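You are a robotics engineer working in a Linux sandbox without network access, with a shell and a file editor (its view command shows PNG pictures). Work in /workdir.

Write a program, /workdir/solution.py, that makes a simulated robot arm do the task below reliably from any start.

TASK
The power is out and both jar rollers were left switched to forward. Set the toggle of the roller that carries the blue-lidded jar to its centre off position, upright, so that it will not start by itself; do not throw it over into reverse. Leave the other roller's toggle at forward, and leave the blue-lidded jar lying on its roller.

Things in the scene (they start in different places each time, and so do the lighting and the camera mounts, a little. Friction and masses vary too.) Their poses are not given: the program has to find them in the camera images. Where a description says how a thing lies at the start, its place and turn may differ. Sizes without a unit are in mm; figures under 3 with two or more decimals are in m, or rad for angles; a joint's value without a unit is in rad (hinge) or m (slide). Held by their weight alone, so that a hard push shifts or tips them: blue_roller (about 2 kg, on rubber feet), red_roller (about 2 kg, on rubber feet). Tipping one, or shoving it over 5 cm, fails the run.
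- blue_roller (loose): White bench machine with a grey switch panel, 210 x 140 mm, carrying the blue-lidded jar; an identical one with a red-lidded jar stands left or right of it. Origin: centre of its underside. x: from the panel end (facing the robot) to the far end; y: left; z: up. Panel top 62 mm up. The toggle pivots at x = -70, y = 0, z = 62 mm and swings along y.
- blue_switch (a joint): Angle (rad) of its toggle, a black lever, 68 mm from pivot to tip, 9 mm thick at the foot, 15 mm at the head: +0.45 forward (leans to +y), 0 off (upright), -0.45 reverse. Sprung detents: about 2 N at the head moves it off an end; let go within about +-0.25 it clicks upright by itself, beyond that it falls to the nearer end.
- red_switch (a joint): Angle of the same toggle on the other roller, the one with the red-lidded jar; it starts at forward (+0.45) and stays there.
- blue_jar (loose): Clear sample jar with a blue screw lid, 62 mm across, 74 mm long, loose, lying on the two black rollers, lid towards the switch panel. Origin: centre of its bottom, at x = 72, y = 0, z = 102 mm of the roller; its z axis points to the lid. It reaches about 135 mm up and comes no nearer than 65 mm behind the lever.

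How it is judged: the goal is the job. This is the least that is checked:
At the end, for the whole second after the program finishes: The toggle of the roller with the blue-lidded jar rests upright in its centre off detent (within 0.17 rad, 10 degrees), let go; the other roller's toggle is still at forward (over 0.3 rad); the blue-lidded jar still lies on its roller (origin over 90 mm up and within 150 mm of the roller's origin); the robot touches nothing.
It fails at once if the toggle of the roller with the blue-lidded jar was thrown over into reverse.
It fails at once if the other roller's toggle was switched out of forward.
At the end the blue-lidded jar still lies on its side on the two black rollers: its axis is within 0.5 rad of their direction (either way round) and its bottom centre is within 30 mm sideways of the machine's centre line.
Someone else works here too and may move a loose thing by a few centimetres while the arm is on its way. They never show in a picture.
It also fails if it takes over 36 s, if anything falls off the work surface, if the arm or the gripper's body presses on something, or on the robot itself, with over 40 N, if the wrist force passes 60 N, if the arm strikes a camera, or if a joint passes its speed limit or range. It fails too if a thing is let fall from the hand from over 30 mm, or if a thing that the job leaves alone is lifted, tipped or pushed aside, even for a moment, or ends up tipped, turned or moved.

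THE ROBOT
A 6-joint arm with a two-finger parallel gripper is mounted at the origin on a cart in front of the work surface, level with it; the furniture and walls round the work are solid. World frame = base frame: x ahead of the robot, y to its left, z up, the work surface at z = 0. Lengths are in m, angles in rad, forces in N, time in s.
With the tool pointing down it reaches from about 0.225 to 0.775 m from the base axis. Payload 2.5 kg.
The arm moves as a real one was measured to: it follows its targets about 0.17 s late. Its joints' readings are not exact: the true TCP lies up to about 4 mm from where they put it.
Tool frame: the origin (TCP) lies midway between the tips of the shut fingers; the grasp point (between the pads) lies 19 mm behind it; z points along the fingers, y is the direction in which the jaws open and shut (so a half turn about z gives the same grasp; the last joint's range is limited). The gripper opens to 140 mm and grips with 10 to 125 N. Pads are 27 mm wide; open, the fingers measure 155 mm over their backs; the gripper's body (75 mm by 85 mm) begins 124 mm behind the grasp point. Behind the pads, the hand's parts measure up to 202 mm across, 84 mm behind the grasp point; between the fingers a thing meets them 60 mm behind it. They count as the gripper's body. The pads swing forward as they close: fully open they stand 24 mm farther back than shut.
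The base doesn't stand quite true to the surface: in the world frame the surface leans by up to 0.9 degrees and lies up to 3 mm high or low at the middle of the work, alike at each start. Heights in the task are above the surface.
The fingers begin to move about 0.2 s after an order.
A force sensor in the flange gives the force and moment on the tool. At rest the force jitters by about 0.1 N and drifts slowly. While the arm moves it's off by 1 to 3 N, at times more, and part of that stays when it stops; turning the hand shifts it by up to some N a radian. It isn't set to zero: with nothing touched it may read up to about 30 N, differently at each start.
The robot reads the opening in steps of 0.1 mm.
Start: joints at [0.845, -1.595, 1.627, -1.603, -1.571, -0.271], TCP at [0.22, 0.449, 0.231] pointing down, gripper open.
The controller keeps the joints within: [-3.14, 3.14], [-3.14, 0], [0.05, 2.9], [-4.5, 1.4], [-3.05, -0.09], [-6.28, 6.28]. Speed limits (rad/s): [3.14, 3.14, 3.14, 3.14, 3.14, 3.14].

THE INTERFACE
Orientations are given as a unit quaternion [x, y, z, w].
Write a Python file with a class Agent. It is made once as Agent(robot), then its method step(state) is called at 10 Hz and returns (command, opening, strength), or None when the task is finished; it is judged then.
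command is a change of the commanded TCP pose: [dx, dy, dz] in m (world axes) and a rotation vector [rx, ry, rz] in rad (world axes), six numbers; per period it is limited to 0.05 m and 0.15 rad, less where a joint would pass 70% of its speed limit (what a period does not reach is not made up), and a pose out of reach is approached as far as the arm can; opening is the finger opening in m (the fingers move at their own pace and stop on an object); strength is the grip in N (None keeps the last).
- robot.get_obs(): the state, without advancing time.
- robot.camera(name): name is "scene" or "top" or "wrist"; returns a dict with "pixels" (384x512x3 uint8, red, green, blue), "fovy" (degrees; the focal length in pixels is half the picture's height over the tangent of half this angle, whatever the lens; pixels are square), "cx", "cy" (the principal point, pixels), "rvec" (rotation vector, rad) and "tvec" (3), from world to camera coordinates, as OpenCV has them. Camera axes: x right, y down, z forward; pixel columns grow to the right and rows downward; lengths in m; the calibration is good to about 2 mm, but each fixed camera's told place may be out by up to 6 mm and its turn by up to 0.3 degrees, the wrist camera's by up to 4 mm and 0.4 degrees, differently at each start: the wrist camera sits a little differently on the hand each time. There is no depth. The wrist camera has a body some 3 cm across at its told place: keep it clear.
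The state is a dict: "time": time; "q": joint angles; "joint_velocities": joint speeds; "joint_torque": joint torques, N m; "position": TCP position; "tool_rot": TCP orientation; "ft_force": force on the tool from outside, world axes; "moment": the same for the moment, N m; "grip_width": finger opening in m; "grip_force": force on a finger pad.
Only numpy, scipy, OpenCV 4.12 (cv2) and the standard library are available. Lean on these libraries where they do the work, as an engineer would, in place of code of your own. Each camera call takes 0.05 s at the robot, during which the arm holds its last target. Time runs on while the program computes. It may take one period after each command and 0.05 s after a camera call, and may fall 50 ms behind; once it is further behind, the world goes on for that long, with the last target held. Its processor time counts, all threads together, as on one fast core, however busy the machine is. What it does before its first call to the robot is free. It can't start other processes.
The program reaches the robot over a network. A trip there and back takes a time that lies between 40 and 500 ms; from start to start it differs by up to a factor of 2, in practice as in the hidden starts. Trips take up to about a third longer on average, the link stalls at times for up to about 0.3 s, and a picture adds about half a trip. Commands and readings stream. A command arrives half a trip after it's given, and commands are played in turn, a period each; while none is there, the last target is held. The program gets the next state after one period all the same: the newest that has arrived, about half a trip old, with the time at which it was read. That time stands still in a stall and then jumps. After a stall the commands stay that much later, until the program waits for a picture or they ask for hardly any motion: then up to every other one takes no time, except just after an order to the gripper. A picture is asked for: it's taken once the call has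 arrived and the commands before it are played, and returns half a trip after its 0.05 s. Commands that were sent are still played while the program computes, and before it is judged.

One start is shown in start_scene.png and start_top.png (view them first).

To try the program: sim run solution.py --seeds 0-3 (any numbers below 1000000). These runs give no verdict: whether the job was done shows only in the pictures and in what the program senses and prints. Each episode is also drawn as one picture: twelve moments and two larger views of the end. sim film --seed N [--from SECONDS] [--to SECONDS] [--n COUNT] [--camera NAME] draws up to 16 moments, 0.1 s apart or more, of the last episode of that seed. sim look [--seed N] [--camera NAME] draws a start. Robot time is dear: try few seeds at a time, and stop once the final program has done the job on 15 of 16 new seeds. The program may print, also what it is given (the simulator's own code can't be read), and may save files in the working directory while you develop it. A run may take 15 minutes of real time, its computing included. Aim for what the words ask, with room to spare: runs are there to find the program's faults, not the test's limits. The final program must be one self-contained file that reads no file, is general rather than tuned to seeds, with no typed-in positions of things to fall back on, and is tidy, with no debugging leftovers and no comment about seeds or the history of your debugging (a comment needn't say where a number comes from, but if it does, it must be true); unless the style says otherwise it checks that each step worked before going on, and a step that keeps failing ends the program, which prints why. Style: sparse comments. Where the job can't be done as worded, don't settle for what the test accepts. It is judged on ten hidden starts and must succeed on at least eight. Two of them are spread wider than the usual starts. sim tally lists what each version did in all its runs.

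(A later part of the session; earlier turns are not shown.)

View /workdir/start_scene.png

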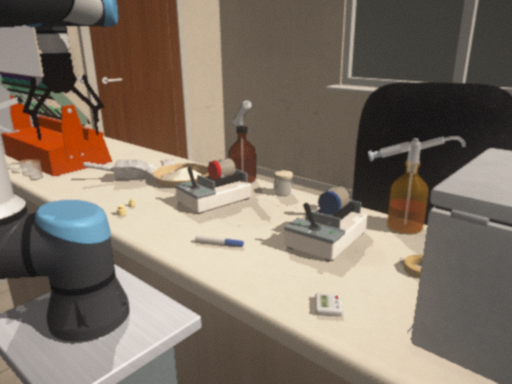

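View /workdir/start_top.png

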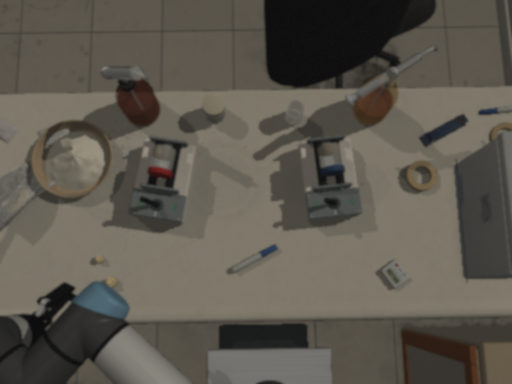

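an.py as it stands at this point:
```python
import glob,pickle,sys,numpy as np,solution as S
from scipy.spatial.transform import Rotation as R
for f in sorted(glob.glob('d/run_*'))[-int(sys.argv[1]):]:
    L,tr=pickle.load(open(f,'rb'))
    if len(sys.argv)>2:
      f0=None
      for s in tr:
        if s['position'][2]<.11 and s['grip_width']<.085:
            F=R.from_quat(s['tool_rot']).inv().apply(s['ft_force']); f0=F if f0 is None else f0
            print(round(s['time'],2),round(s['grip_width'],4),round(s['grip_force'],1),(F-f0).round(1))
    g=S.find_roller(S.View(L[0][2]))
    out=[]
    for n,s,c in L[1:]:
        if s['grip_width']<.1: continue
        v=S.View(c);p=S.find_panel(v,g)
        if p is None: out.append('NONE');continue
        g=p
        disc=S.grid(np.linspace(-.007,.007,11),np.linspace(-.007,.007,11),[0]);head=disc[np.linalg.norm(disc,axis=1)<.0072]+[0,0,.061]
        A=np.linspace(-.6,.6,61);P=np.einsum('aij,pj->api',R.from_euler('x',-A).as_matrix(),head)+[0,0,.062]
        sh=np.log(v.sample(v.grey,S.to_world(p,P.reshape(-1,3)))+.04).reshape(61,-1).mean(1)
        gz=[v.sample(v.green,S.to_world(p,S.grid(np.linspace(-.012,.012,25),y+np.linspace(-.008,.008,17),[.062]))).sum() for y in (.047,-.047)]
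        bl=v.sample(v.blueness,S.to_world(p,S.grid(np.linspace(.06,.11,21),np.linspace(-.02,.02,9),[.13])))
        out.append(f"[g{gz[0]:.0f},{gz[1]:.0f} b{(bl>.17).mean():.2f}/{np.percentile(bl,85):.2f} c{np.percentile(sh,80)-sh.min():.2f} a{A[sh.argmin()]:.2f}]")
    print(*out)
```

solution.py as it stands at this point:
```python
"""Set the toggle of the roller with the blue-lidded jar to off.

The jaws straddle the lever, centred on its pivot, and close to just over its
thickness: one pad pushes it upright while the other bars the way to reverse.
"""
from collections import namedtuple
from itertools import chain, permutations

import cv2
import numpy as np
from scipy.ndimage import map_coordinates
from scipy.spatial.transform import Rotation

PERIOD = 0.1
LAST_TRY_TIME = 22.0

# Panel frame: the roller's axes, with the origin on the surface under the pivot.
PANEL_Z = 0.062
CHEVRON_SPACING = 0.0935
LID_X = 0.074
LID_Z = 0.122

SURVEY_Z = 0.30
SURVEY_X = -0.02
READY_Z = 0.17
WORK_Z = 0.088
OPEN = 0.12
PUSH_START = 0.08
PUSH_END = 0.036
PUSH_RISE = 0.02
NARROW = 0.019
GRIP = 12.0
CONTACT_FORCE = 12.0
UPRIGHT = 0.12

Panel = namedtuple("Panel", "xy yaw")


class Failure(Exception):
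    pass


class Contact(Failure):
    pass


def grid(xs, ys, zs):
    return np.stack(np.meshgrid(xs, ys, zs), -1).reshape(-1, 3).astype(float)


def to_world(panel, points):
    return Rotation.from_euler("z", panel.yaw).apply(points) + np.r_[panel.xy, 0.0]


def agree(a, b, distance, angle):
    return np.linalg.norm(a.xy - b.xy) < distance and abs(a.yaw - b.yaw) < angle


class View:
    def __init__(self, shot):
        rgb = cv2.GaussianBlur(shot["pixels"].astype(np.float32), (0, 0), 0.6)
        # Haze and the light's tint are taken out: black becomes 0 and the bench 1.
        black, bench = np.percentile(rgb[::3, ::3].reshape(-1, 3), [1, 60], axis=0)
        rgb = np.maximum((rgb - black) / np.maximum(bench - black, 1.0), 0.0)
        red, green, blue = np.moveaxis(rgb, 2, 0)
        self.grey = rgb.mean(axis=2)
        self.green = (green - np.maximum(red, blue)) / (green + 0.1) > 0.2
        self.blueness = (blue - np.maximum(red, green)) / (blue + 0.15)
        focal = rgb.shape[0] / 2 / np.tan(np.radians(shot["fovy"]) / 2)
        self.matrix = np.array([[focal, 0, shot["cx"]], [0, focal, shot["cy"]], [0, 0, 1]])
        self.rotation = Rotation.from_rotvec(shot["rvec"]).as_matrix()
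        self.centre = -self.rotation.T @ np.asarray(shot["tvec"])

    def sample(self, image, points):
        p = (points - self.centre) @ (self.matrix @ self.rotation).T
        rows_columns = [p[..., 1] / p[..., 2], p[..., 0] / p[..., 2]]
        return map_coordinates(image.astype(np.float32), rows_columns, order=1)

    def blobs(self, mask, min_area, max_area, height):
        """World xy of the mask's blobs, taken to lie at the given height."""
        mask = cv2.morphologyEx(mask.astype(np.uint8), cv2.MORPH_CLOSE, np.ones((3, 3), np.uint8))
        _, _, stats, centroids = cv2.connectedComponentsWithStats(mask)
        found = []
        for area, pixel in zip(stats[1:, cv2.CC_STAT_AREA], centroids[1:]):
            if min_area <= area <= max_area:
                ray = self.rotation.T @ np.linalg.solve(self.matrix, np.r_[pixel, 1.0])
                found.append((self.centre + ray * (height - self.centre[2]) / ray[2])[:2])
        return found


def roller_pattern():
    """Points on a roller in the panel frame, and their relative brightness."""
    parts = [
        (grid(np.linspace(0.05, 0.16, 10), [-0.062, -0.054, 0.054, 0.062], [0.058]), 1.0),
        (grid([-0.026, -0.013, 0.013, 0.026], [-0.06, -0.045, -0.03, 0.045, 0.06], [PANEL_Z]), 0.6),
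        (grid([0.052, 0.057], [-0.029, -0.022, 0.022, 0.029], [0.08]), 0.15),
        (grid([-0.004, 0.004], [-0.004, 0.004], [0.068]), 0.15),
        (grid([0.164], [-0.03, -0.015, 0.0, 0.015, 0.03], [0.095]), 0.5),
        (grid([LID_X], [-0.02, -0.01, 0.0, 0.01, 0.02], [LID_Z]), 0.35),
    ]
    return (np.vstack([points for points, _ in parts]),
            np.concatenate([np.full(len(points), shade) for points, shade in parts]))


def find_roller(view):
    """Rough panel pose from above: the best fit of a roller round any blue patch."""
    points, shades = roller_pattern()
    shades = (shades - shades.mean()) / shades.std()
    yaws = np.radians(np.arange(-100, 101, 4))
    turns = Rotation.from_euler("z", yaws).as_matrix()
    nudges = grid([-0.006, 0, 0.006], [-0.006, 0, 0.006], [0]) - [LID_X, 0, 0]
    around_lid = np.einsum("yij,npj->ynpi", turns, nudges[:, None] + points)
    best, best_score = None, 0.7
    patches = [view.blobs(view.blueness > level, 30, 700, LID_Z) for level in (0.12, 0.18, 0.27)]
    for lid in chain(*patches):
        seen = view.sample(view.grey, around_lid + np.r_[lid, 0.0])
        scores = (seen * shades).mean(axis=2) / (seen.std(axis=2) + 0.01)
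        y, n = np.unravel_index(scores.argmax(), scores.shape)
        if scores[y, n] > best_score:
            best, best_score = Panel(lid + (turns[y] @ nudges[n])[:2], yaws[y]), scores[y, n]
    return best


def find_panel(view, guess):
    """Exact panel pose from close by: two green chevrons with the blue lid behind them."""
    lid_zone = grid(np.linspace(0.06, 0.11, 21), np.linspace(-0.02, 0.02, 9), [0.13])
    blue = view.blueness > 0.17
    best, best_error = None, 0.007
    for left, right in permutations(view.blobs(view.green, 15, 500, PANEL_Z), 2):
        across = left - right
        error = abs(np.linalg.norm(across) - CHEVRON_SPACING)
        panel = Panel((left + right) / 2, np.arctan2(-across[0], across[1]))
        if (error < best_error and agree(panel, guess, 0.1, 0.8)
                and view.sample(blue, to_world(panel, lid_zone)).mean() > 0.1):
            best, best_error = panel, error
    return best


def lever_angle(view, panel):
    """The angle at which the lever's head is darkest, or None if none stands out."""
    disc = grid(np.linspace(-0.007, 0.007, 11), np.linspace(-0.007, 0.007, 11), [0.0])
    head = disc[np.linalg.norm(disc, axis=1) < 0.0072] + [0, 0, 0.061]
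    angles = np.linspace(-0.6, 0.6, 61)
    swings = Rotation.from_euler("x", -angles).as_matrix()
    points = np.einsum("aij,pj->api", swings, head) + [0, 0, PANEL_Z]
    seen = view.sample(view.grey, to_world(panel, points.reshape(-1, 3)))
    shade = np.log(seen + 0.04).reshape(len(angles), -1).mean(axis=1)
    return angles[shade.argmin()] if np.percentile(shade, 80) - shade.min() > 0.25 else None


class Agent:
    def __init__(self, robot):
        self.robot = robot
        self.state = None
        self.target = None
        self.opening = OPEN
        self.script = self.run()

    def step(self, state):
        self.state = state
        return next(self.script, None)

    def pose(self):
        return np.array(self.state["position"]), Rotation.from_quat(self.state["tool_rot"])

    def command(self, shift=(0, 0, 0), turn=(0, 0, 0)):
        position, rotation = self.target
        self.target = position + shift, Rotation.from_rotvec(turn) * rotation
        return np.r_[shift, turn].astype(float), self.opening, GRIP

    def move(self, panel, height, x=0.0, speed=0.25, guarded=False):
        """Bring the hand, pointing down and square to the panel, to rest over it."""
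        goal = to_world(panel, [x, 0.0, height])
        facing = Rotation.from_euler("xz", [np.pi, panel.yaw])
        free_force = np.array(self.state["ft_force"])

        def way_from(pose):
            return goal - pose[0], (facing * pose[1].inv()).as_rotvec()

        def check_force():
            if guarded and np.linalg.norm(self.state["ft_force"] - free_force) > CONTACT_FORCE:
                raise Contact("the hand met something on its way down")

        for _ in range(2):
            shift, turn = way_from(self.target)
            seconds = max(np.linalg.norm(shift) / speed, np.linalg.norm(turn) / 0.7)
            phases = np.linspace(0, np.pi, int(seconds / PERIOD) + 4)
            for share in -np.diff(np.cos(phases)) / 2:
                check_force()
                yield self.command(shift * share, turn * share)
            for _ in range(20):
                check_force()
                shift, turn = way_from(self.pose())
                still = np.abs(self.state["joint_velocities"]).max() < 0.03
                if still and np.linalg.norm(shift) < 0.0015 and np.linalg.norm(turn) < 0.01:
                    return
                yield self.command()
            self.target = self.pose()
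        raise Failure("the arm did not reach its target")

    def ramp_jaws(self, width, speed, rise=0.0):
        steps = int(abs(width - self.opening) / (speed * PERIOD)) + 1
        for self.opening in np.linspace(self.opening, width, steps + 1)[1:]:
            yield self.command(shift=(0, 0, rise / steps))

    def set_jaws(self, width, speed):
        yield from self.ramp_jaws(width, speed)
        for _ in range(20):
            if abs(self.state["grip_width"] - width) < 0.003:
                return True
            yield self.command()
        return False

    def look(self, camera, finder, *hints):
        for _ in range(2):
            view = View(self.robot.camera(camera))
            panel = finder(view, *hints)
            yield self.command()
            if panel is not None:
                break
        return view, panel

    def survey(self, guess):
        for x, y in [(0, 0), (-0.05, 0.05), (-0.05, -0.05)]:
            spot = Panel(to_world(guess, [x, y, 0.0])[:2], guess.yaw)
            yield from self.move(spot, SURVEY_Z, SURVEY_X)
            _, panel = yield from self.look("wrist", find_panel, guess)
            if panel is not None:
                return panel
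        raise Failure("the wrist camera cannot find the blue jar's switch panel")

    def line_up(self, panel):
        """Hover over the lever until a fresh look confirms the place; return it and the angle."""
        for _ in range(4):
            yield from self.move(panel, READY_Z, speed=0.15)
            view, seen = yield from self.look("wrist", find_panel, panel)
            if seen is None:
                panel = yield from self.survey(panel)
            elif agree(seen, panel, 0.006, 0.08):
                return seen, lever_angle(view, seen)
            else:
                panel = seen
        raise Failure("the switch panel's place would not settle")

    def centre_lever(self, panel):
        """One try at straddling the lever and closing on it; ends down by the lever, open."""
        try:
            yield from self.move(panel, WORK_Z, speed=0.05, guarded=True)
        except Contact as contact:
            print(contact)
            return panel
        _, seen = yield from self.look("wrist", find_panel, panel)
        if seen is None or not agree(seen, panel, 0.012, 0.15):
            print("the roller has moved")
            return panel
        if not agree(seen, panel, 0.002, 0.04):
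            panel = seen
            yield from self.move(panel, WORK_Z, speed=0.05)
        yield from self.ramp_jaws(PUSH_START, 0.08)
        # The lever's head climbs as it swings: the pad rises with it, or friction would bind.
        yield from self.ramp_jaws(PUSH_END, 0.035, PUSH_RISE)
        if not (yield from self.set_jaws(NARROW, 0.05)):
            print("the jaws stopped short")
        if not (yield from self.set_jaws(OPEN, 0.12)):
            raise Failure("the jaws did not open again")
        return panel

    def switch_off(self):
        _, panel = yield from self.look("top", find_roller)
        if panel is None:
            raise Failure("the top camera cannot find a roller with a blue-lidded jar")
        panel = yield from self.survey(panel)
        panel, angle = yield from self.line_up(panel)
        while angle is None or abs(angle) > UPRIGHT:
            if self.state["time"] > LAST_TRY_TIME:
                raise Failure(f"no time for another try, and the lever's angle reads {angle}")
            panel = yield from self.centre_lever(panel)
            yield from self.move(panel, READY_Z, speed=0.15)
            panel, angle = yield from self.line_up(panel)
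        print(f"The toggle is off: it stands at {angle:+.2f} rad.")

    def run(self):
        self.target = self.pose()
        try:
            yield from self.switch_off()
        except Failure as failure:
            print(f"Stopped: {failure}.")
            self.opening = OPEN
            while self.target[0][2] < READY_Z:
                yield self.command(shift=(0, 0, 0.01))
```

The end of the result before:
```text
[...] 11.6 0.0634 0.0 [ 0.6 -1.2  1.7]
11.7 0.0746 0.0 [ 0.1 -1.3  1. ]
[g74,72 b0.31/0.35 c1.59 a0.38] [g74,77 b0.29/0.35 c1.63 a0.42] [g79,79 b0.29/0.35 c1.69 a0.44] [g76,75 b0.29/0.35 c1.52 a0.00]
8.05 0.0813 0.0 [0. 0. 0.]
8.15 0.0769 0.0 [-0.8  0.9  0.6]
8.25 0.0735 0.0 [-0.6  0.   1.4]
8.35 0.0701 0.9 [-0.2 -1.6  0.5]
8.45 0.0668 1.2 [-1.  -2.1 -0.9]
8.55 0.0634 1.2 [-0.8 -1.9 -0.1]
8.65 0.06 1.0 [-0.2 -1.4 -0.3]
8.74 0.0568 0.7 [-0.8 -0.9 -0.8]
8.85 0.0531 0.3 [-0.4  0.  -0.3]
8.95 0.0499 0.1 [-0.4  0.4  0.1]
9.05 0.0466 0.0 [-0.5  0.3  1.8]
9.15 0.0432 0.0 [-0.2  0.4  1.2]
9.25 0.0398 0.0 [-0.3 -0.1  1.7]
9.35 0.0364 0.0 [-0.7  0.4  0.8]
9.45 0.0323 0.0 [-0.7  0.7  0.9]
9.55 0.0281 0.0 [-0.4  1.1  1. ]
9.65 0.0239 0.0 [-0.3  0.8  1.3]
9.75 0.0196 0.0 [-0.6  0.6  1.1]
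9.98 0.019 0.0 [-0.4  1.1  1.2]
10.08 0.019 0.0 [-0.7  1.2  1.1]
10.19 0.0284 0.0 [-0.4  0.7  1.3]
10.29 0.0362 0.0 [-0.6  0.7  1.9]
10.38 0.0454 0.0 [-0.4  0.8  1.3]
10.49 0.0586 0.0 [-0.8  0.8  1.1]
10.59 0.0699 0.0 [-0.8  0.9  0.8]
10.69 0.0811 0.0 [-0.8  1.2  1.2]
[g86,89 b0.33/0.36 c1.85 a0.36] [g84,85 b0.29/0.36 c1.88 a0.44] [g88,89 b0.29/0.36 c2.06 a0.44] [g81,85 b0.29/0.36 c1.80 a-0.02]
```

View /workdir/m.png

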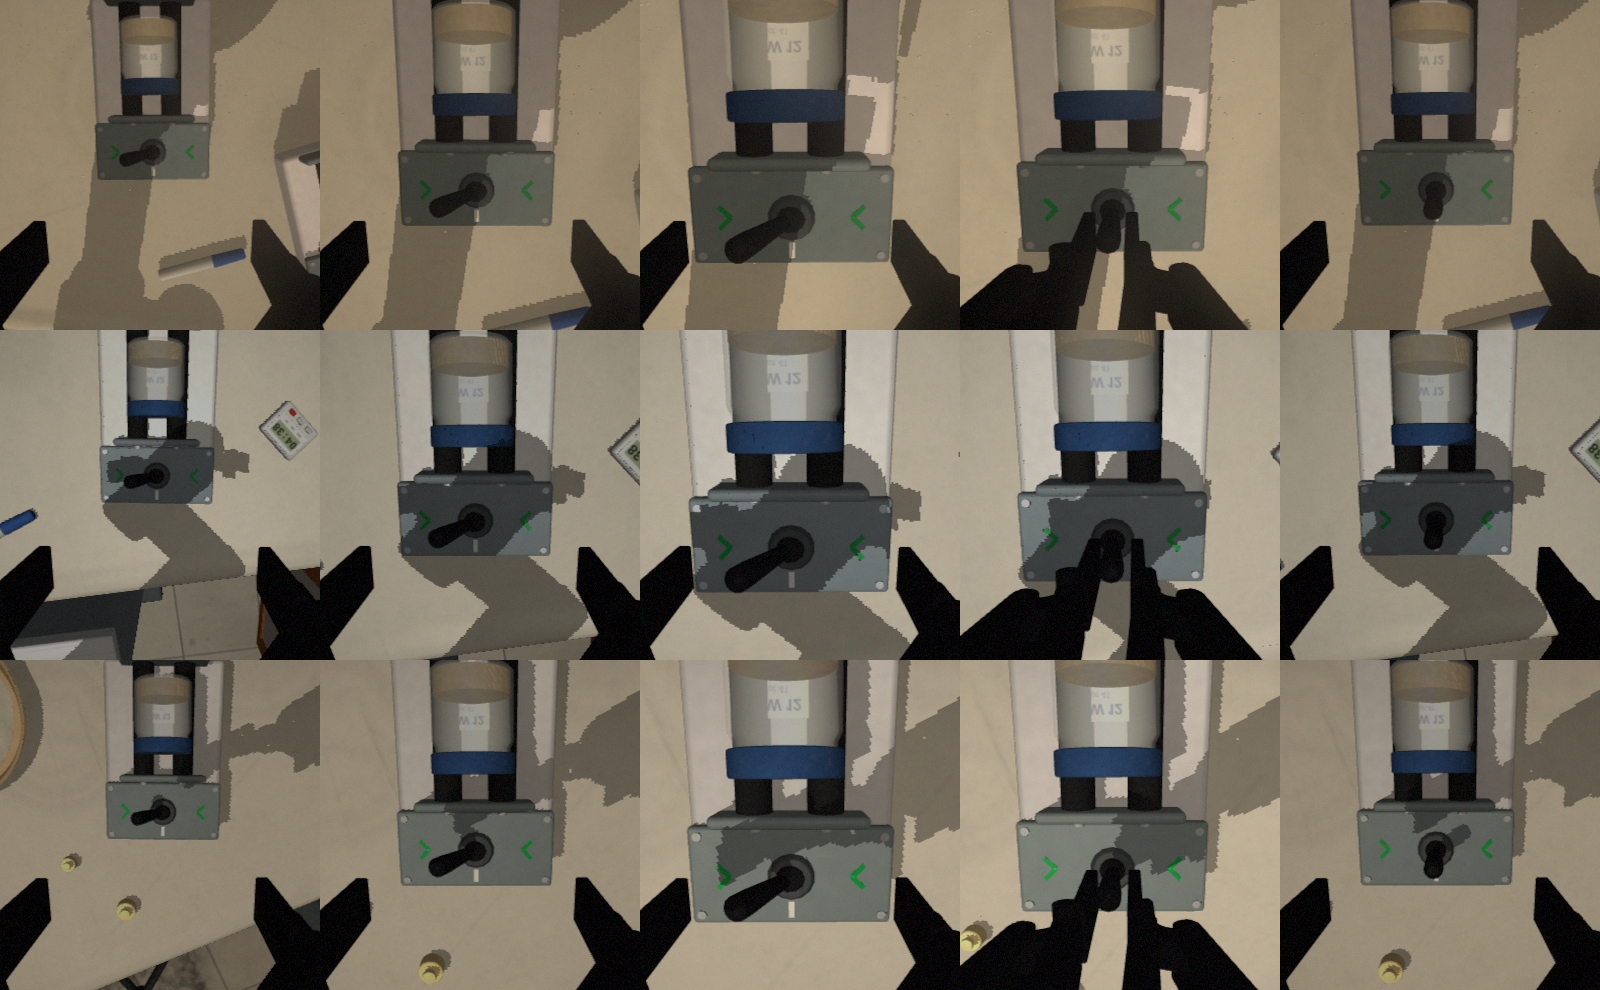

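```bash
cd /workdir; python3 - <<'E'
s=open('solution.py').read()
s=s.replace("NARROW = 0.019","NARROW = 0.021")
s=s.replace("""            print(contact)
            return panel""","""            print(contact)
            for _ in range(3):
                yield self.command(shift=(0, 0, 0.012))
            return panel""")
open('solution.py','w').write(s)
E
cat > inj.py <<'E'


_B2 = Agent
class Agent(_B2):
    n=0; m=0
    def survey(self,g):
        self.m+=1
        return (yield from super().survey(Panel(g.xy+[.035,-.04],g.yaw+.2) if self.m==1 else g))
    def centre_lever(self,p):
        self.n+=1
        if self.n==1: p=Panel(p.xy+[-.014,.008],p.yaw)
        return (yield from super().centre_lever(p))
E
cat > inj2.py <<'E'


_B2 = Agent
class Agent(_B2):
    n=0
    def centre_lever(self,p):
        self.n+=1
        globals().update(dict(NARROW=.08,PUSH_END=.08) if self.n==1 else dict(NARROW=.021,PUSH_END=.036))
        return (yield from super().centre_lever(p))
E
cat solution.py log_tail.py inj.py > dev.py; sim run dev.py --seeds 123;cat solution.py log_tail.py inj2.py > dev.py; sim run dev.py --seeds 138; python3 an.py 2
```

```text
seed 123: ran (20.29 s)
  peaks (forces smoothed over 0.04 s; joint_speed as a share of its limit): {'wrist_N': 3.37, 'joint_speed': 0.28}
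  printed:
    t=0.2 top z=0.231 ([0.541, -0.1996], -0.279) False
    t=4.1 wrist z=0.300 ([0.5384, -0.1999], -0.279) 0.4
    t=5.8 wrist z=0.170 ([0.5376, -0.2002], -0.28) 0.4
    t=8.3 wrist z=0.088 ([0.5372, -0.2003], -0.28) 0.4
    the roller has moved
    t=10.0 wrist z=0.170 ([0.5376, -0.2002], -0.281) 0.38
    t=10.9 wrist z=0.170 ([0.5376, -0.2], -0.282) 0.4
    t=13.3 wrist z=0.088 ([0.5371, -0.2], -0.276) 0.42000000000000004
    jaws 0.0226 0.0 [-8.7 -3.3 -5.1]
    jaws 0.12 0.0 [-9.1 -3.8 -4.8]
    t=18.9 wrist z=0.170 ([0.5379, -0.2002], -0.279) -0.020000000000000018
    The toggle is off: it stands at -0.02 rad.
seed 123 drawn, picture: /workdir/pics/film_9_123.png
1 run
seed 138: ran (18.87 s)
  peaks (forces smoothed over 0.04 s; joint_speed as a share of its limit): {'wrist_N': 3.17, 'joint_speed': 0.21}
  printed:
    t=0.2 top z=0.231 ([0.4768, 0.2108], 0.419) False
    t=2.4 wrist z=0.300 ([0.4717, 0.2274], 0.4) 0.4
    t=4.1 wrist z=0.170 ([0.4714, 0.2259], 0.397) 0.42000000000000004
    t=6.5 wrist z=0.088 ([0.4712, 0.225], 0.394) 0.42000000000000004
    jaws 0.0807 0.0 [ 0.1 -3.1 -6.8]
    jaws 0.1177 0.0 [ 0.3 -3.  -6.6]
    t=9.3 wrist z=0.170 ([0.4714, 0.226], 0.393) 0.42000000000000004
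    t=11.8 wrist z=0.088 ([0.4712, 0.2252], 0.393) 0.42000000000000004
    jaws 0.0226 0.463147992559243 [ 0.7 -4.5 -5.2]
    jaws 0.12 0.0 [ 0.  -3.2 -6.1]
    t=17.5 wrist z=0.170 ([0.4715, 0.226], 0.395) -0.020000000000000018
    The toggle is off: it stands at -0.02 rad.
seed 138 drawn, picture: /workdir/pics/film_10_138.png
1 run
[g76,78 b0.33/0.37 c1.79 a0.40] [g78,85 b0.30/0.35 c1.90 a0.40] [g87,90 b0.33/0.32 c1.91 a0.40] [g84,82 b0.33/0.35 c1.83 a0.38] [g78,76 b0.30/0.35 c1.89 a0.40] [g92,89 b0.29/0.33 c1.93 a0.42] [g78,80 b0.31/0.36 c1.95 a-0.02]
[g69,71 b0.29/0.32 c1.45 a0.40] [g74,79 b0.28/0.31 c1.60 a0.42] [g79,82 b0.29/0.30 c1.64 a0.42] [g77,84 b0.29/0.31 c1.58 a0.42] [g80,83 b0.30/0.31 c1.58 a0.42] [g75,81 b0.29/0.30 c1.53 a-0.02]
```

```bash
cd /workdir; sim run solution.py --seeds 2000-2003; sim run solution.py --seeds 2004-2007
cat > mont.py <<'E'
import glob,cv2,sys,numpy as np
T=[]
for s in range(int(sys.argv[1]),int(sys.argv[2])+1):
    I=cv2.imread(sorted(glob.glob(f'pics/film_*_{s}.png'))[-1])
    z=lambda J:cv2.resize(J[55:175,90:250],(320,240),interpolation=cv2.INTER_CUBIC)
    t=np.hstack([z(I[:225,:300]),z(I[450:675,900:]),cv2.resize(I[675:,:600],(320,240),interpolation=cv2.INTER_AREA)])
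    cv2.putText(t,str(s),(4,18),0,.6,(0,255,255),2);T.append(t)
cv2.imwrite('m.png',np.vstack([np.hstack(T[i:i+2]) for i in range(0,len(T),2)]))
E
python3 mont.py 2000 2007
```

View /workdir/m.png

```text
seed 2000: ran (14.67 s)
  peaks (forces smoothed over 0.04 s; joint_speed as a share of its limit): {'wrist_N': 3.42, 'joint_speed': 0.3}
  printed:
    The toggle is off: it stands at +0.02 rad.
seed 2001: ran (14.73 s)
  peaks (forces smoothed over 0.04 s; joint_speed as a share of its limit): {'wrist_N': 3.67, 'joint_speed': 0.31}
  printed:
    The toggle is off: it stands at +0.00 rad.
seed 2002: ran (14.95 s)
  peaks (forces smoothed over 0.04 s; joint_speed as a share of its limit): {'wrist_N': 3.49, 'joint_speed': 0.33}
  printed:
    The toggle is off: it stands at +0.00 rad.
seed 2003: ran (14.52 s)
  peaks (forces smoothed over 0.04 s; joint_speed as a share of its limit): {'wrist_N': 3.84, 'joint_speed': 0.33}
  printed:
    The toggle is off: it stands at +0.00 rad.
seed 2000 drawn, picture: /workdir/pics/film_14_2000.png
seed 2001 drawn, picture: /workdir/pics/film_14_2001.png
seed 2002 drawn, picture: /workdir/pics/film_14_2002.png
seed 2003 drawn, picture: /workdir/pics/film_14_2003.png
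4 run
seed 2004: ran (15.39 s)
  peaks (forces smoothed over 0.04 s; joint_speed as a share of its limit): {'wrist_N': 3.83, 'joint_speed': 0.37}
  printed:
    The toggle is off: it stands at -0.02 rad.
seed 2005: ran (13.57 s)
  peaks (forces smoothed over 0.04 s; joint_speed as a share of its limit): {'wrist_N': 3.97, 'joint_speed': 0.24}
  printed:
    The toggle is off: it stands at +0.00 rad.
seed 2006: ran (14.17 s)
  peaks (forces smoothed over 0.04 s; joint_speed as a share of its limit): {'wrist_N': 3.06, 'joint_speed': 0.17}
  printed:
    The toggle is off: it stands at -0.02 rad.
seed 2007: ran (14.51 s)
  peaks (forces smoothed over 0.04 s; joint_speed as a share of its limit): {'wrist_N': 3.76, 'joint_speed': 0.32}
  printed:
    The toggle is off: it stands at +0.00 rad.
seed 2004 drawn, picture: /workdir/pics/film_18_2004.png
seed 2005 drawn, picture: /workdir/pics/film_18_2005.png
seed 2006 drawn, picture: /workdir/pics/film_18_2006.png
seed 2007 drawn, picture: /workdir/pics/film_18_2007.png
4 run
```

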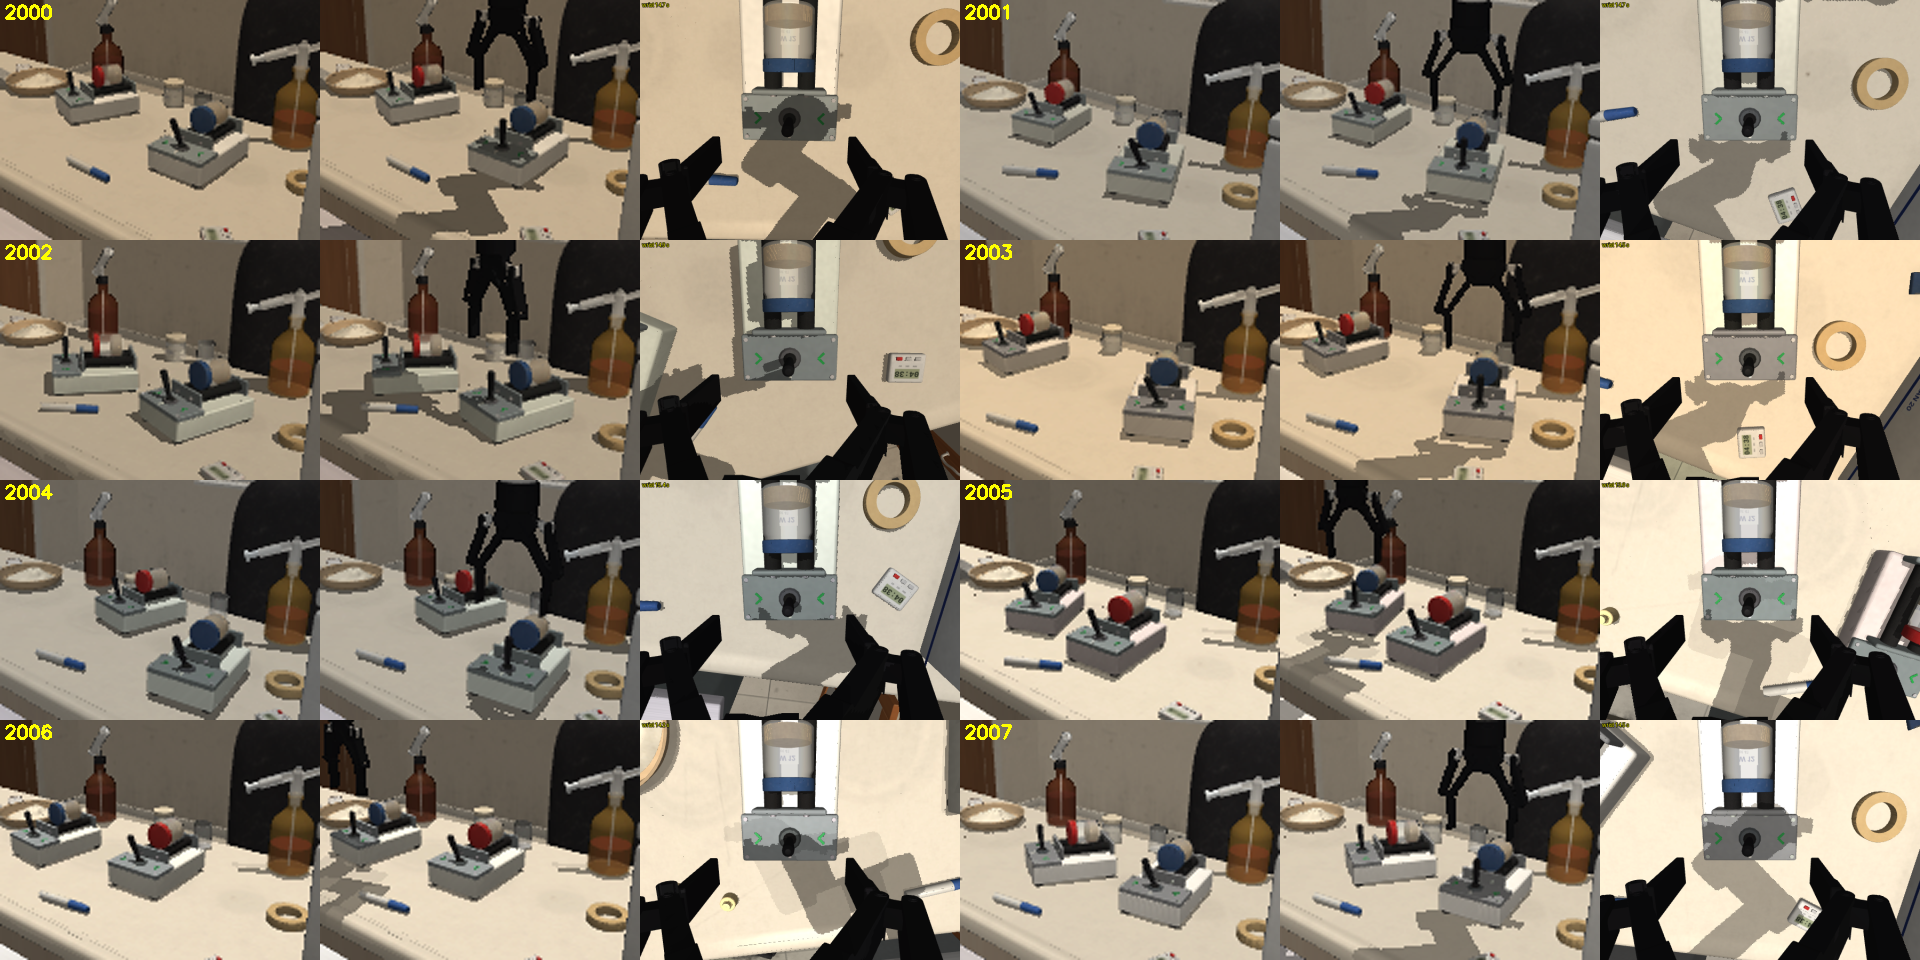

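```bash
cd /workdir; sim run solution.py --seeds 2008-2011; sim run solution.py --seeds 2012-2015; python3 mont.py 2008 2015; sim tally; cat solution.py
```

View /workdir/m.png

```text
seed 2008: ran (14.07 s)
  peaks (forces smoothed over 0.04 s; joint_speed as a share of its limit): {'wrist_N': 3.24, 'joint_speed': 0.26}
  printed:
    The toggle is off: it stands at -0.02 rad.
seed 2009: ran (13.29 s)
  peaks (forces smoothed over 0.04 s; joint_speed as a share of its limit): {'wrist_N': 3.29, 'joint_speed': 0.21}
  printed:
    The toggle is off: it stands at +0.00 rad.
seed 2010: ran (14.08 s)
  peaks (forces smoothed over 0.04 s; joint_speed as a share of its limit): {'wrist_N': 3.11, 'joint_speed': 0.18}
  printed:
    The toggle is off: it stands at -0.02 rad.
seed 2011: ran (14.65 s)
  peaks (forces smoothed over 0.04 s; joint_speed as a share of its limit): {'wrist_N': 3.96, 'joint_speed': 0.32}
  printed:
    The toggle is off: it stands at +0.00 rad.
seed 2008 drawn, picture: /workdir/pics/film_22_2008.png
seed 2009 drawn, picture: /workdir/pics/film_22_2009.png
seed 2010 drawn, picture: /workdir/pics/film_22_2010.png
seed 2011 drawn, picture: /workdir/pics/film_22_2011.png
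4 run
seed 2012: ran (13.78 s)
  peaks (forces smoothed over 0.04 s; joint_speed as a share of its limit): {'wrist_N': 3.18, 'joint_speed': 0.22}
  printed:
    The toggle is off: it stands at -0.02 rad.
seed 2013: ran (15.71 s)
  peaks (forces smoothed over 0.04 s; joint_speed as a share of its limit): {'wrist_N': 4.12, 'joint_speed': 0.32}
  printed:
    The toggle is off: it stands at +0.00 rad.
seed 2014: ran (13.48 s)
  peaks (forces smoothed over 0.04 s; joint_speed as a share of its limit): {'wrist_N': 3.39, 'joint_speed': 0.17}
  printed:
    The toggle is off: it stands at +0.00 rad.
seed 2015: ran (14.67 s)
  peaks (forces smoothed over 0.04 s; joint_speed as a share of its limit): {'wrist_N': 3.51, 'joint_speed': 0.32}
  printed:
    The toggle is off: it stands at +0.00 rad.
seed 2012 drawn, picture: /workdir/pics/film_26_2012.png
seed 2013 drawn, picture: /workdir/pics/film_26_2013.png
seed 2014 drawn, picture: /workdir/pics/film_26_2014.png
seed 2015 drawn, picture: /workdir/pics/film_26_2015.png
4 run
version 1, probe.py: 1 runs, on seeds 0; peak wrist force 0 N, highest fall 0 mm, largest shift of a thing to be left alone 0 mm
version 2, probe.py: 1 runs, on seeds 0; peak wrist force 1 N, highest fall 0 mm, largest shift of a thing to be left alone 0 mm
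version 3, dev.py: 3 runs, on seeds 100,111,122; peak wrist force 9 N, highest fall 0 mm, largest shift of a thing to be left alone 0 mm
version 4, dev.py: 3 runs, on seeds 109,111-112; peak wrist force 4 N, highest fall 0 mm, largest shift of a thing to be left alone 0 mm
version 5, dev.py: 1 runs, on seeds 123; peak wrist force 3 N, highest fall 0 mm, largest shift of a thing to be left alone 0 mm
version 6, dev.py: 1 runs, on seeds 138; peak wrist force 3 N, highest fall 0 mm, largest shift of a thing to be left alone 0 mm
version 7, solution.py as it stands: 16 runs, on seeds 2000-2015; peak wrist force 4 N, highest fall 0 mm, largest shift of a thing to be left alone 0 mm
"""Set the toggle of the roller with the blue-lidded jar to off.

The jaws straddle the lever, centred on its pivot, and close to just over its
thickness: one pad pushes it upright while the other bars the way to reverse.
"""
from collections import namedtuple
from itertools import chain, permutations

import cv2
import numpy as np
from scipy.ndimage import map_coordinates
from scipy.spatial.transform import Rotation

PERIOD = 0.1
LAST_TRY_TIME = 22.0

# Panel frame: the roller's axes, with the origin on the surface under the pivot.
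PANEL_Z = 0.062
CHEVRON_SPACING = 0.0935
LID_X = 0.074
LID_Z = 0.122

SURVEY_Z = 0.30
SURVEY_X = -0.02
READY_Z = 0.17
WORK_Z = 0.088
OPEN = 0.12
PUSH_START = 0.08
PUSH_END = 0.036
PUSH_RISE = 0.02
NARROW = 0.021
GRIP = 12.0
CONTACT_FORCE = 12.0
UPRIGHT = 0.12

Panel = namedtuple("Panel", "xy yaw")


class Failure(Exception):
    pass


class Contact(Failure):
    pass


def grid(xs, ys, zs):
    return np.stack(np.meshgrid(xs, ys, zs), -1).reshape(-1, 3).astype(float)


def to_world(panel, points):
    return Rotation.from_euler("z", panel.yaw).apply(points) + np.r_[panel.xy, 0.0]


def agree(a, b, distance, angle):
    return np.linalg.norm(a.xy - b.xy) < distance and abs(a.yaw - b.yaw) < angle


class View:
    def __init__(self, shot):
        rgb = cv2.GaussianBlur(shot["pixels"].astype(np.float32), (0, 0), 0.6)
        # Haze and the light's tint are taken out: black becomes 0 and the bench 1.
        black, bench = np.percentile(rgb[::3, ::3].reshape(-1, 3), [1, 60], axis=0)
        rgb = np.maximum((rgb - black) / np.maximum(bench - black, 1.0), 0.0)
        red, green, blue = np.moveaxis(rgb, 2, 0)
        self.grey = rgb.mean(axis=2)
        self.green = (green - np.maximum(red, blue)) / (green + 0.1) > 0.2
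        self.blueness = (blue - np.maximum(red, green)) / (blue + 0.15)
        focal = rgb.shape[0] / 2 / np.tan(np.radians(shot["fovy"]) / 2)
        self.matrix = np.array([[focal, 0, shot["cx"]], [0, focal, shot["cy"]], [0, 0, 1]])
        self.rotation = Rotation.from_rotvec(shot["rvec"]).as_matrix()
        self.centre = -self.rotation.T @ np.asarray(shot["tvec"])

    def sample(self, image, points):
        p = (points - self.centre) @ (self.matrix @ self.rotation).T
        rows_columns = [p[..., 1] / p[..., 2], p[..., 0] / p[..., 2]]
        return map_coordinates(image.astype(np.float32), rows_columns, order=1)

    def blobs(self, mask, min_area, max_area, height):
        """World xy of the mask's blobs, taken to lie at the given height."""
        mask = cv2.morphologyEx(mask.astype(np.uint8), cv2.MORPH_CLOSE, np.ones((3, 3), np.uint8))
        _, _, stats, centroids = cv2.connectedComponentsWithStats(mask)
        found = []
        for area, pixel in zip(stats[1:, cv2.CC_STAT_AREA], centroids[1:]):
            if min_area <= area <= max_area:
                ray = self.rotation.T @ np.linalg.solve(self.matrix, np.r_[pixel, 1.0])
                found.append((self.centre + ray * (height - self.centre[2]) / ray[2])[:2])
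        return found


def roller_pattern():
    """Points on a roller in the panel frame, and their relative brightness."""
    parts = [
        (grid(np.linspace(0.05, 0.16, 10), [-0.062, -0.054, 0.054, 0.062], [0.058]), 1.0),
        (grid([-0.026, -0.013, 0.013, 0.026], [-0.06, -0.045, -0.03, 0.045, 0.06], [PANEL_Z]), 0.6),
        (grid([0.052, 0.057], [-0.029, -0.022, 0.022, 0.029], [0.08]), 0.15),
        (grid([-0.004, 0.004], [-0.004, 0.004], [0.068]), 0.15),
        (grid([0.164], [-0.03, -0.015, 0.0, 0.015, 0.03], [0.095]), 0.5),
        (grid([LID_X], [-0.02, -0.01, 0.0, 0.01, 0.02], [LID_Z]), 0.35),
    ]
    return (np.vstack([points for points, _ in parts]),
            np.concatenate([np.full(len(points), shade) for points, shade in parts]))


def find_roller(view):
    """Rough panel pose from above: the best fit of a roller round any blue patch."""
    points, shades = roller_pattern()
    shades = (shades - shades.mean()) / shades.std()
    yaws = np.radians(np.arange(-100, 101, 4))
    turns = Rotation.from_euler("z", yaws).as_matrix()
    nudges = grid([-0.006, 0, 0.006], [-0.006, 0, 0.006], [0]) - [LID_X, 0, 0]
    around_lid = np.einsum("yij,npj->ynpi", turns, nudges[:, None] + points)
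    best, best_score = None, 0.7
    patches = [view.blobs(view.blueness > level, 30, 700, LID_Z) for level in (0.12, 0.18, 0.27)]
    for lid in chain(*patches):
        seen = view.sample(view.grey, around_lid + np.r_[lid, 0.0])
        scores = (seen * shades).mean(axis=2) / (seen.std(axis=2) + 0.01)
        y, n = np.unravel_index(scores.argmax(), scores.shape)
        if scores[y, n] > best_score:
            best, best_score = Panel(lid + (turns[y] @ nudges[n])[:2], yaws[y]), scores[y, n]
    return best


def find_panel(view, guess):
    """Exact panel pose from close by: two green chevrons with the blue lid behind them."""
    lid_zone = grid(np.linspace(0.06, 0.11, 21), np.linspace(-0.02, 0.02, 9), [0.13])
    blue = view.blueness > 0.17
    best, best_error = None, 0.007
    for left, right in permutations(view.blobs(view.green, 15, 500, PANEL_Z), 2):
        across = left - right
        error = abs(np.linalg.norm(across) - CHEVRON_SPACING)
        panel = Panel((left + right) / 2, np.arctan2(-across[0], across[1]))
        if (error < best_error and agree(panel, guess, 0.1, 0.8)
                and view.sample(blue, to_world(panel, lid_zone)).mean() > 0.1):
            best, best_error = panel, error
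    return best


def lever_angle(view, panel):
    """The angle at which the lever's head is darkest, or None if none stands out."""
    disc = grid(np.linspace(-0.007, 0.007, 11), np.linspace(-0.007, 0.007, 11), [0.0])
    head = disc[np.linalg.norm(disc, axis=1) < 0.0072] + [0, 0, 0.061]
    angles = np.linspace(-0.6, 0.6, 61)
    swings = Rotation.from_euler("x", -angles).as_matrix()
    points = np.einsum("aij,pj->api", swings, head) + [0, 0, PANEL_Z]
    seen = view.sample(view.grey, to_world(panel, points.reshape(-1, 3)))
    shade = np.log(seen + 0.04).reshape(len(angles), -1).mean(axis=1)
    return angles[shade.argmin()] if np.percentile(shade, 80) - shade.min() > 0.25 else None


class Agent:
    def __init__(self, robot):
        self.robot = robot
        self.state = None
        self.target = None
        self.opening = OPEN
        self.script = self.run()

    def step(self, state):
        self.state = state
        return next(self.script, None)

    def pose(self):
        return np.array(self.state["position"]), Rotation.from_quat(self.state["tool_rot"])

    def command(self, shift=(0, 0, 0), turn=(0, 0, 0)):
        position, rotation = self.target
        self.target = position + shift, Rotation.from_rotvec(turn) * rotation
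        return np.r_[shift, turn].astype(float), self.opening, GRIP

    def move(self, panel, height, x=0.0, speed=0.25, guarded=False):
        """Bring the hand, pointing down and square to the panel, to rest over it."""
        goal = to_world(panel, [x, 0.0, height])
        facing = Rotation.from_euler("xz", [np.pi, panel.yaw])
        free_force = np.array(self.state["ft_force"])

        def way_from(pose):
            return goal - pose[0], (facing * pose[1].inv()).as_rotvec()

        def check_force():
            if guarded and np.linalg.norm(self.state["ft_force"] - free_force) > CONTACT_FORCE:
                raise Contact("the hand met something on its way down")

        for _ in range(2):
            shift, turn = way_from(self.target)
            seconds = max(np.linalg.norm(shift) / speed, np.linalg.norm(turn) / 0.7)
            phases = np.linspace(0, np.pi, int(seconds / PERIOD) + 4)
            for share in -np.diff(np.cos(phases)) / 2:
                check_force()
                yield self.command(shift * share, turn * share)
            for _ in range(20):
                check_force()
                shift, turn = way_from(self.pose())
                still = np.abs(self.state["joint_velocities"]).max() < 0.03
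                if still and np.linalg.norm(shift) < 0.0015 and np.linalg.norm(turn) < 0.01:
                    return
                yield self.command()
            self.target = self.pose()
        raise Failure("the arm did not reach its target")

    def ramp_jaws(self, width, speed, rise=0.0):
        steps = int(abs(width - self.opening) / (speed * PERIOD)) + 1
        for self.opening in np.linspace(self.opening, width, steps + 1)[1:]:
            yield self.command(shift=(0, 0, rise / steps))

    def set_jaws(self, width, speed):
        yield from self.ramp_jaws(width, speed)
        for _ in range(20):
            if abs(self.state["grip_width"] - width) < 0.003:
                return True
            yield self.command()
        return False

    def look(self, camera, finder, *hints):
        for _ in range(2):
            view = View(self.robot.camera(camera))
            panel = finder(view, *hints)
            yield self.command()
            if panel is not None:
                break
        return view, panel

    def survey(self, guess):
        for x, y in [(0, 0), (-0.05, 0.05), (-0.05, -0.05)]:
            spot = Panel(to_world(guess, [x, y, 0.0])[:2], guess.yaw)
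            yield from self.move(spot, SURVEY_Z, SURVEY_X)
            _, panel = yield from self.look("wrist", find_panel, guess)
            if panel is not None:
                return panel
        raise Failure("the wrist camera cannot find the blue jar's switch panel")

    def line_up(self, panel):
        """Hover over the lever until a fresh look confirms the place; return it and the angle."""
        for _ in range(4):
            yield from self.move(panel, READY_Z, speed=0.15)
            view, seen = yield from self.look("wrist", find_panel, panel)
            if seen is None:
                panel = yield from self.survey(panel)
            elif agree(seen, panel, 0.006, 0.08):
                return seen, lever_angle(view, seen)
            else:
                panel = seen
        raise Failure("the switch panel's place would not settle")

    def centre_lever(self, panel):
        """One try at straddling the lever and closing on it; ends down by the lever, open."""
        try:
            yield from self.move(panel, WORK_Z, speed=0.05, guarded=True)
        except Contact as contact:
            print(contact)
            for _ in range(3):
                yield self.command(shift=(0, 0, 0.012))
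            return panel
        _, seen = yield from self.look("wrist", find_panel, panel)
        if seen is None or not agree(seen, panel, 0.012, 0.15):
            print("the roller has moved")
            return panel
        if not agree(seen, panel, 0.002, 0.04):
            panel = seen
            yield from self.move(panel, WORK_Z, speed=0.05)
        yield from self.ramp_jaws(PUSH_START, 0.08)
        # The lever's head climbs as it swings: the pad rises with it, or friction would bind.
        yield from self.ramp_jaws(PUSH_END, 0.035, PUSH_RISE)
        if not (yield from self.set_jaws(NARROW, 0.05)):
            print("the jaws stopped short")
        if not (yield from self.set_jaws(OPEN, 0.12)):
            raise Failure("the jaws did not open again")
        return panel

    def switch_off(self):
        _, panel = yield from self.look("top", find_roller)
        if panel is None:
            raise Failure("the top camera cannot find a roller with a blue-lidded jar")
        panel = yield from self.survey(panel)
        panel, angle = yield from self.line_up(panel)
        while angle is None or abs(angle) > UPRIGHT:
            if self.state["time"] > LAST_TRY_TIME:
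                raise Failure(f"no time for another try, and the lever's angle reads {angle}")
            panel = yield from self.centre_lever(panel)
            yield from self.move(panel, READY_Z, speed=0.15)
            panel, angle = yield from self.line_up(panel)
        print(f"The toggle is off: it stands at {angle:+.2f} rad.")

    def run(self):
        self.target = self.pose()
        try:
            yield from self.switch_off()
        except Failure as failure:
            print(f"Stopped: {failure}.")
            self.opening = OPEN
            while self.target[0][2] < READY_Z:
                yield self.command(shift=(0, 0, 0.01))
```

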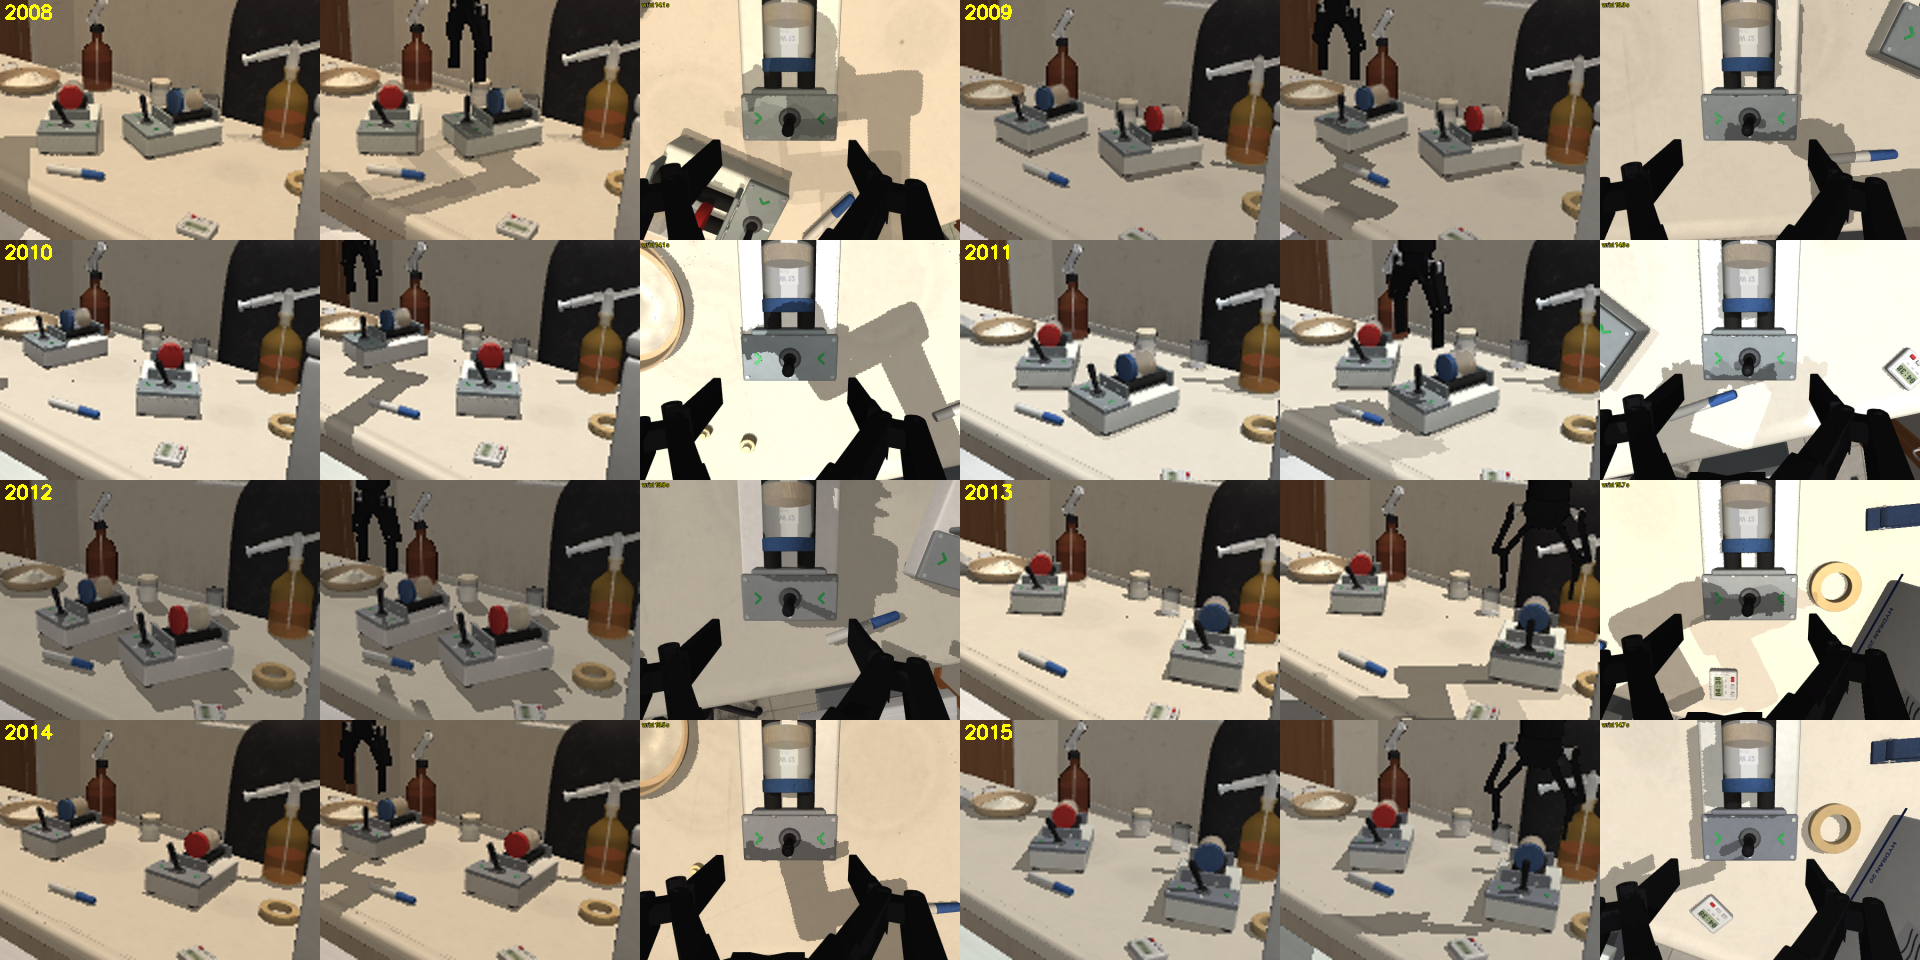

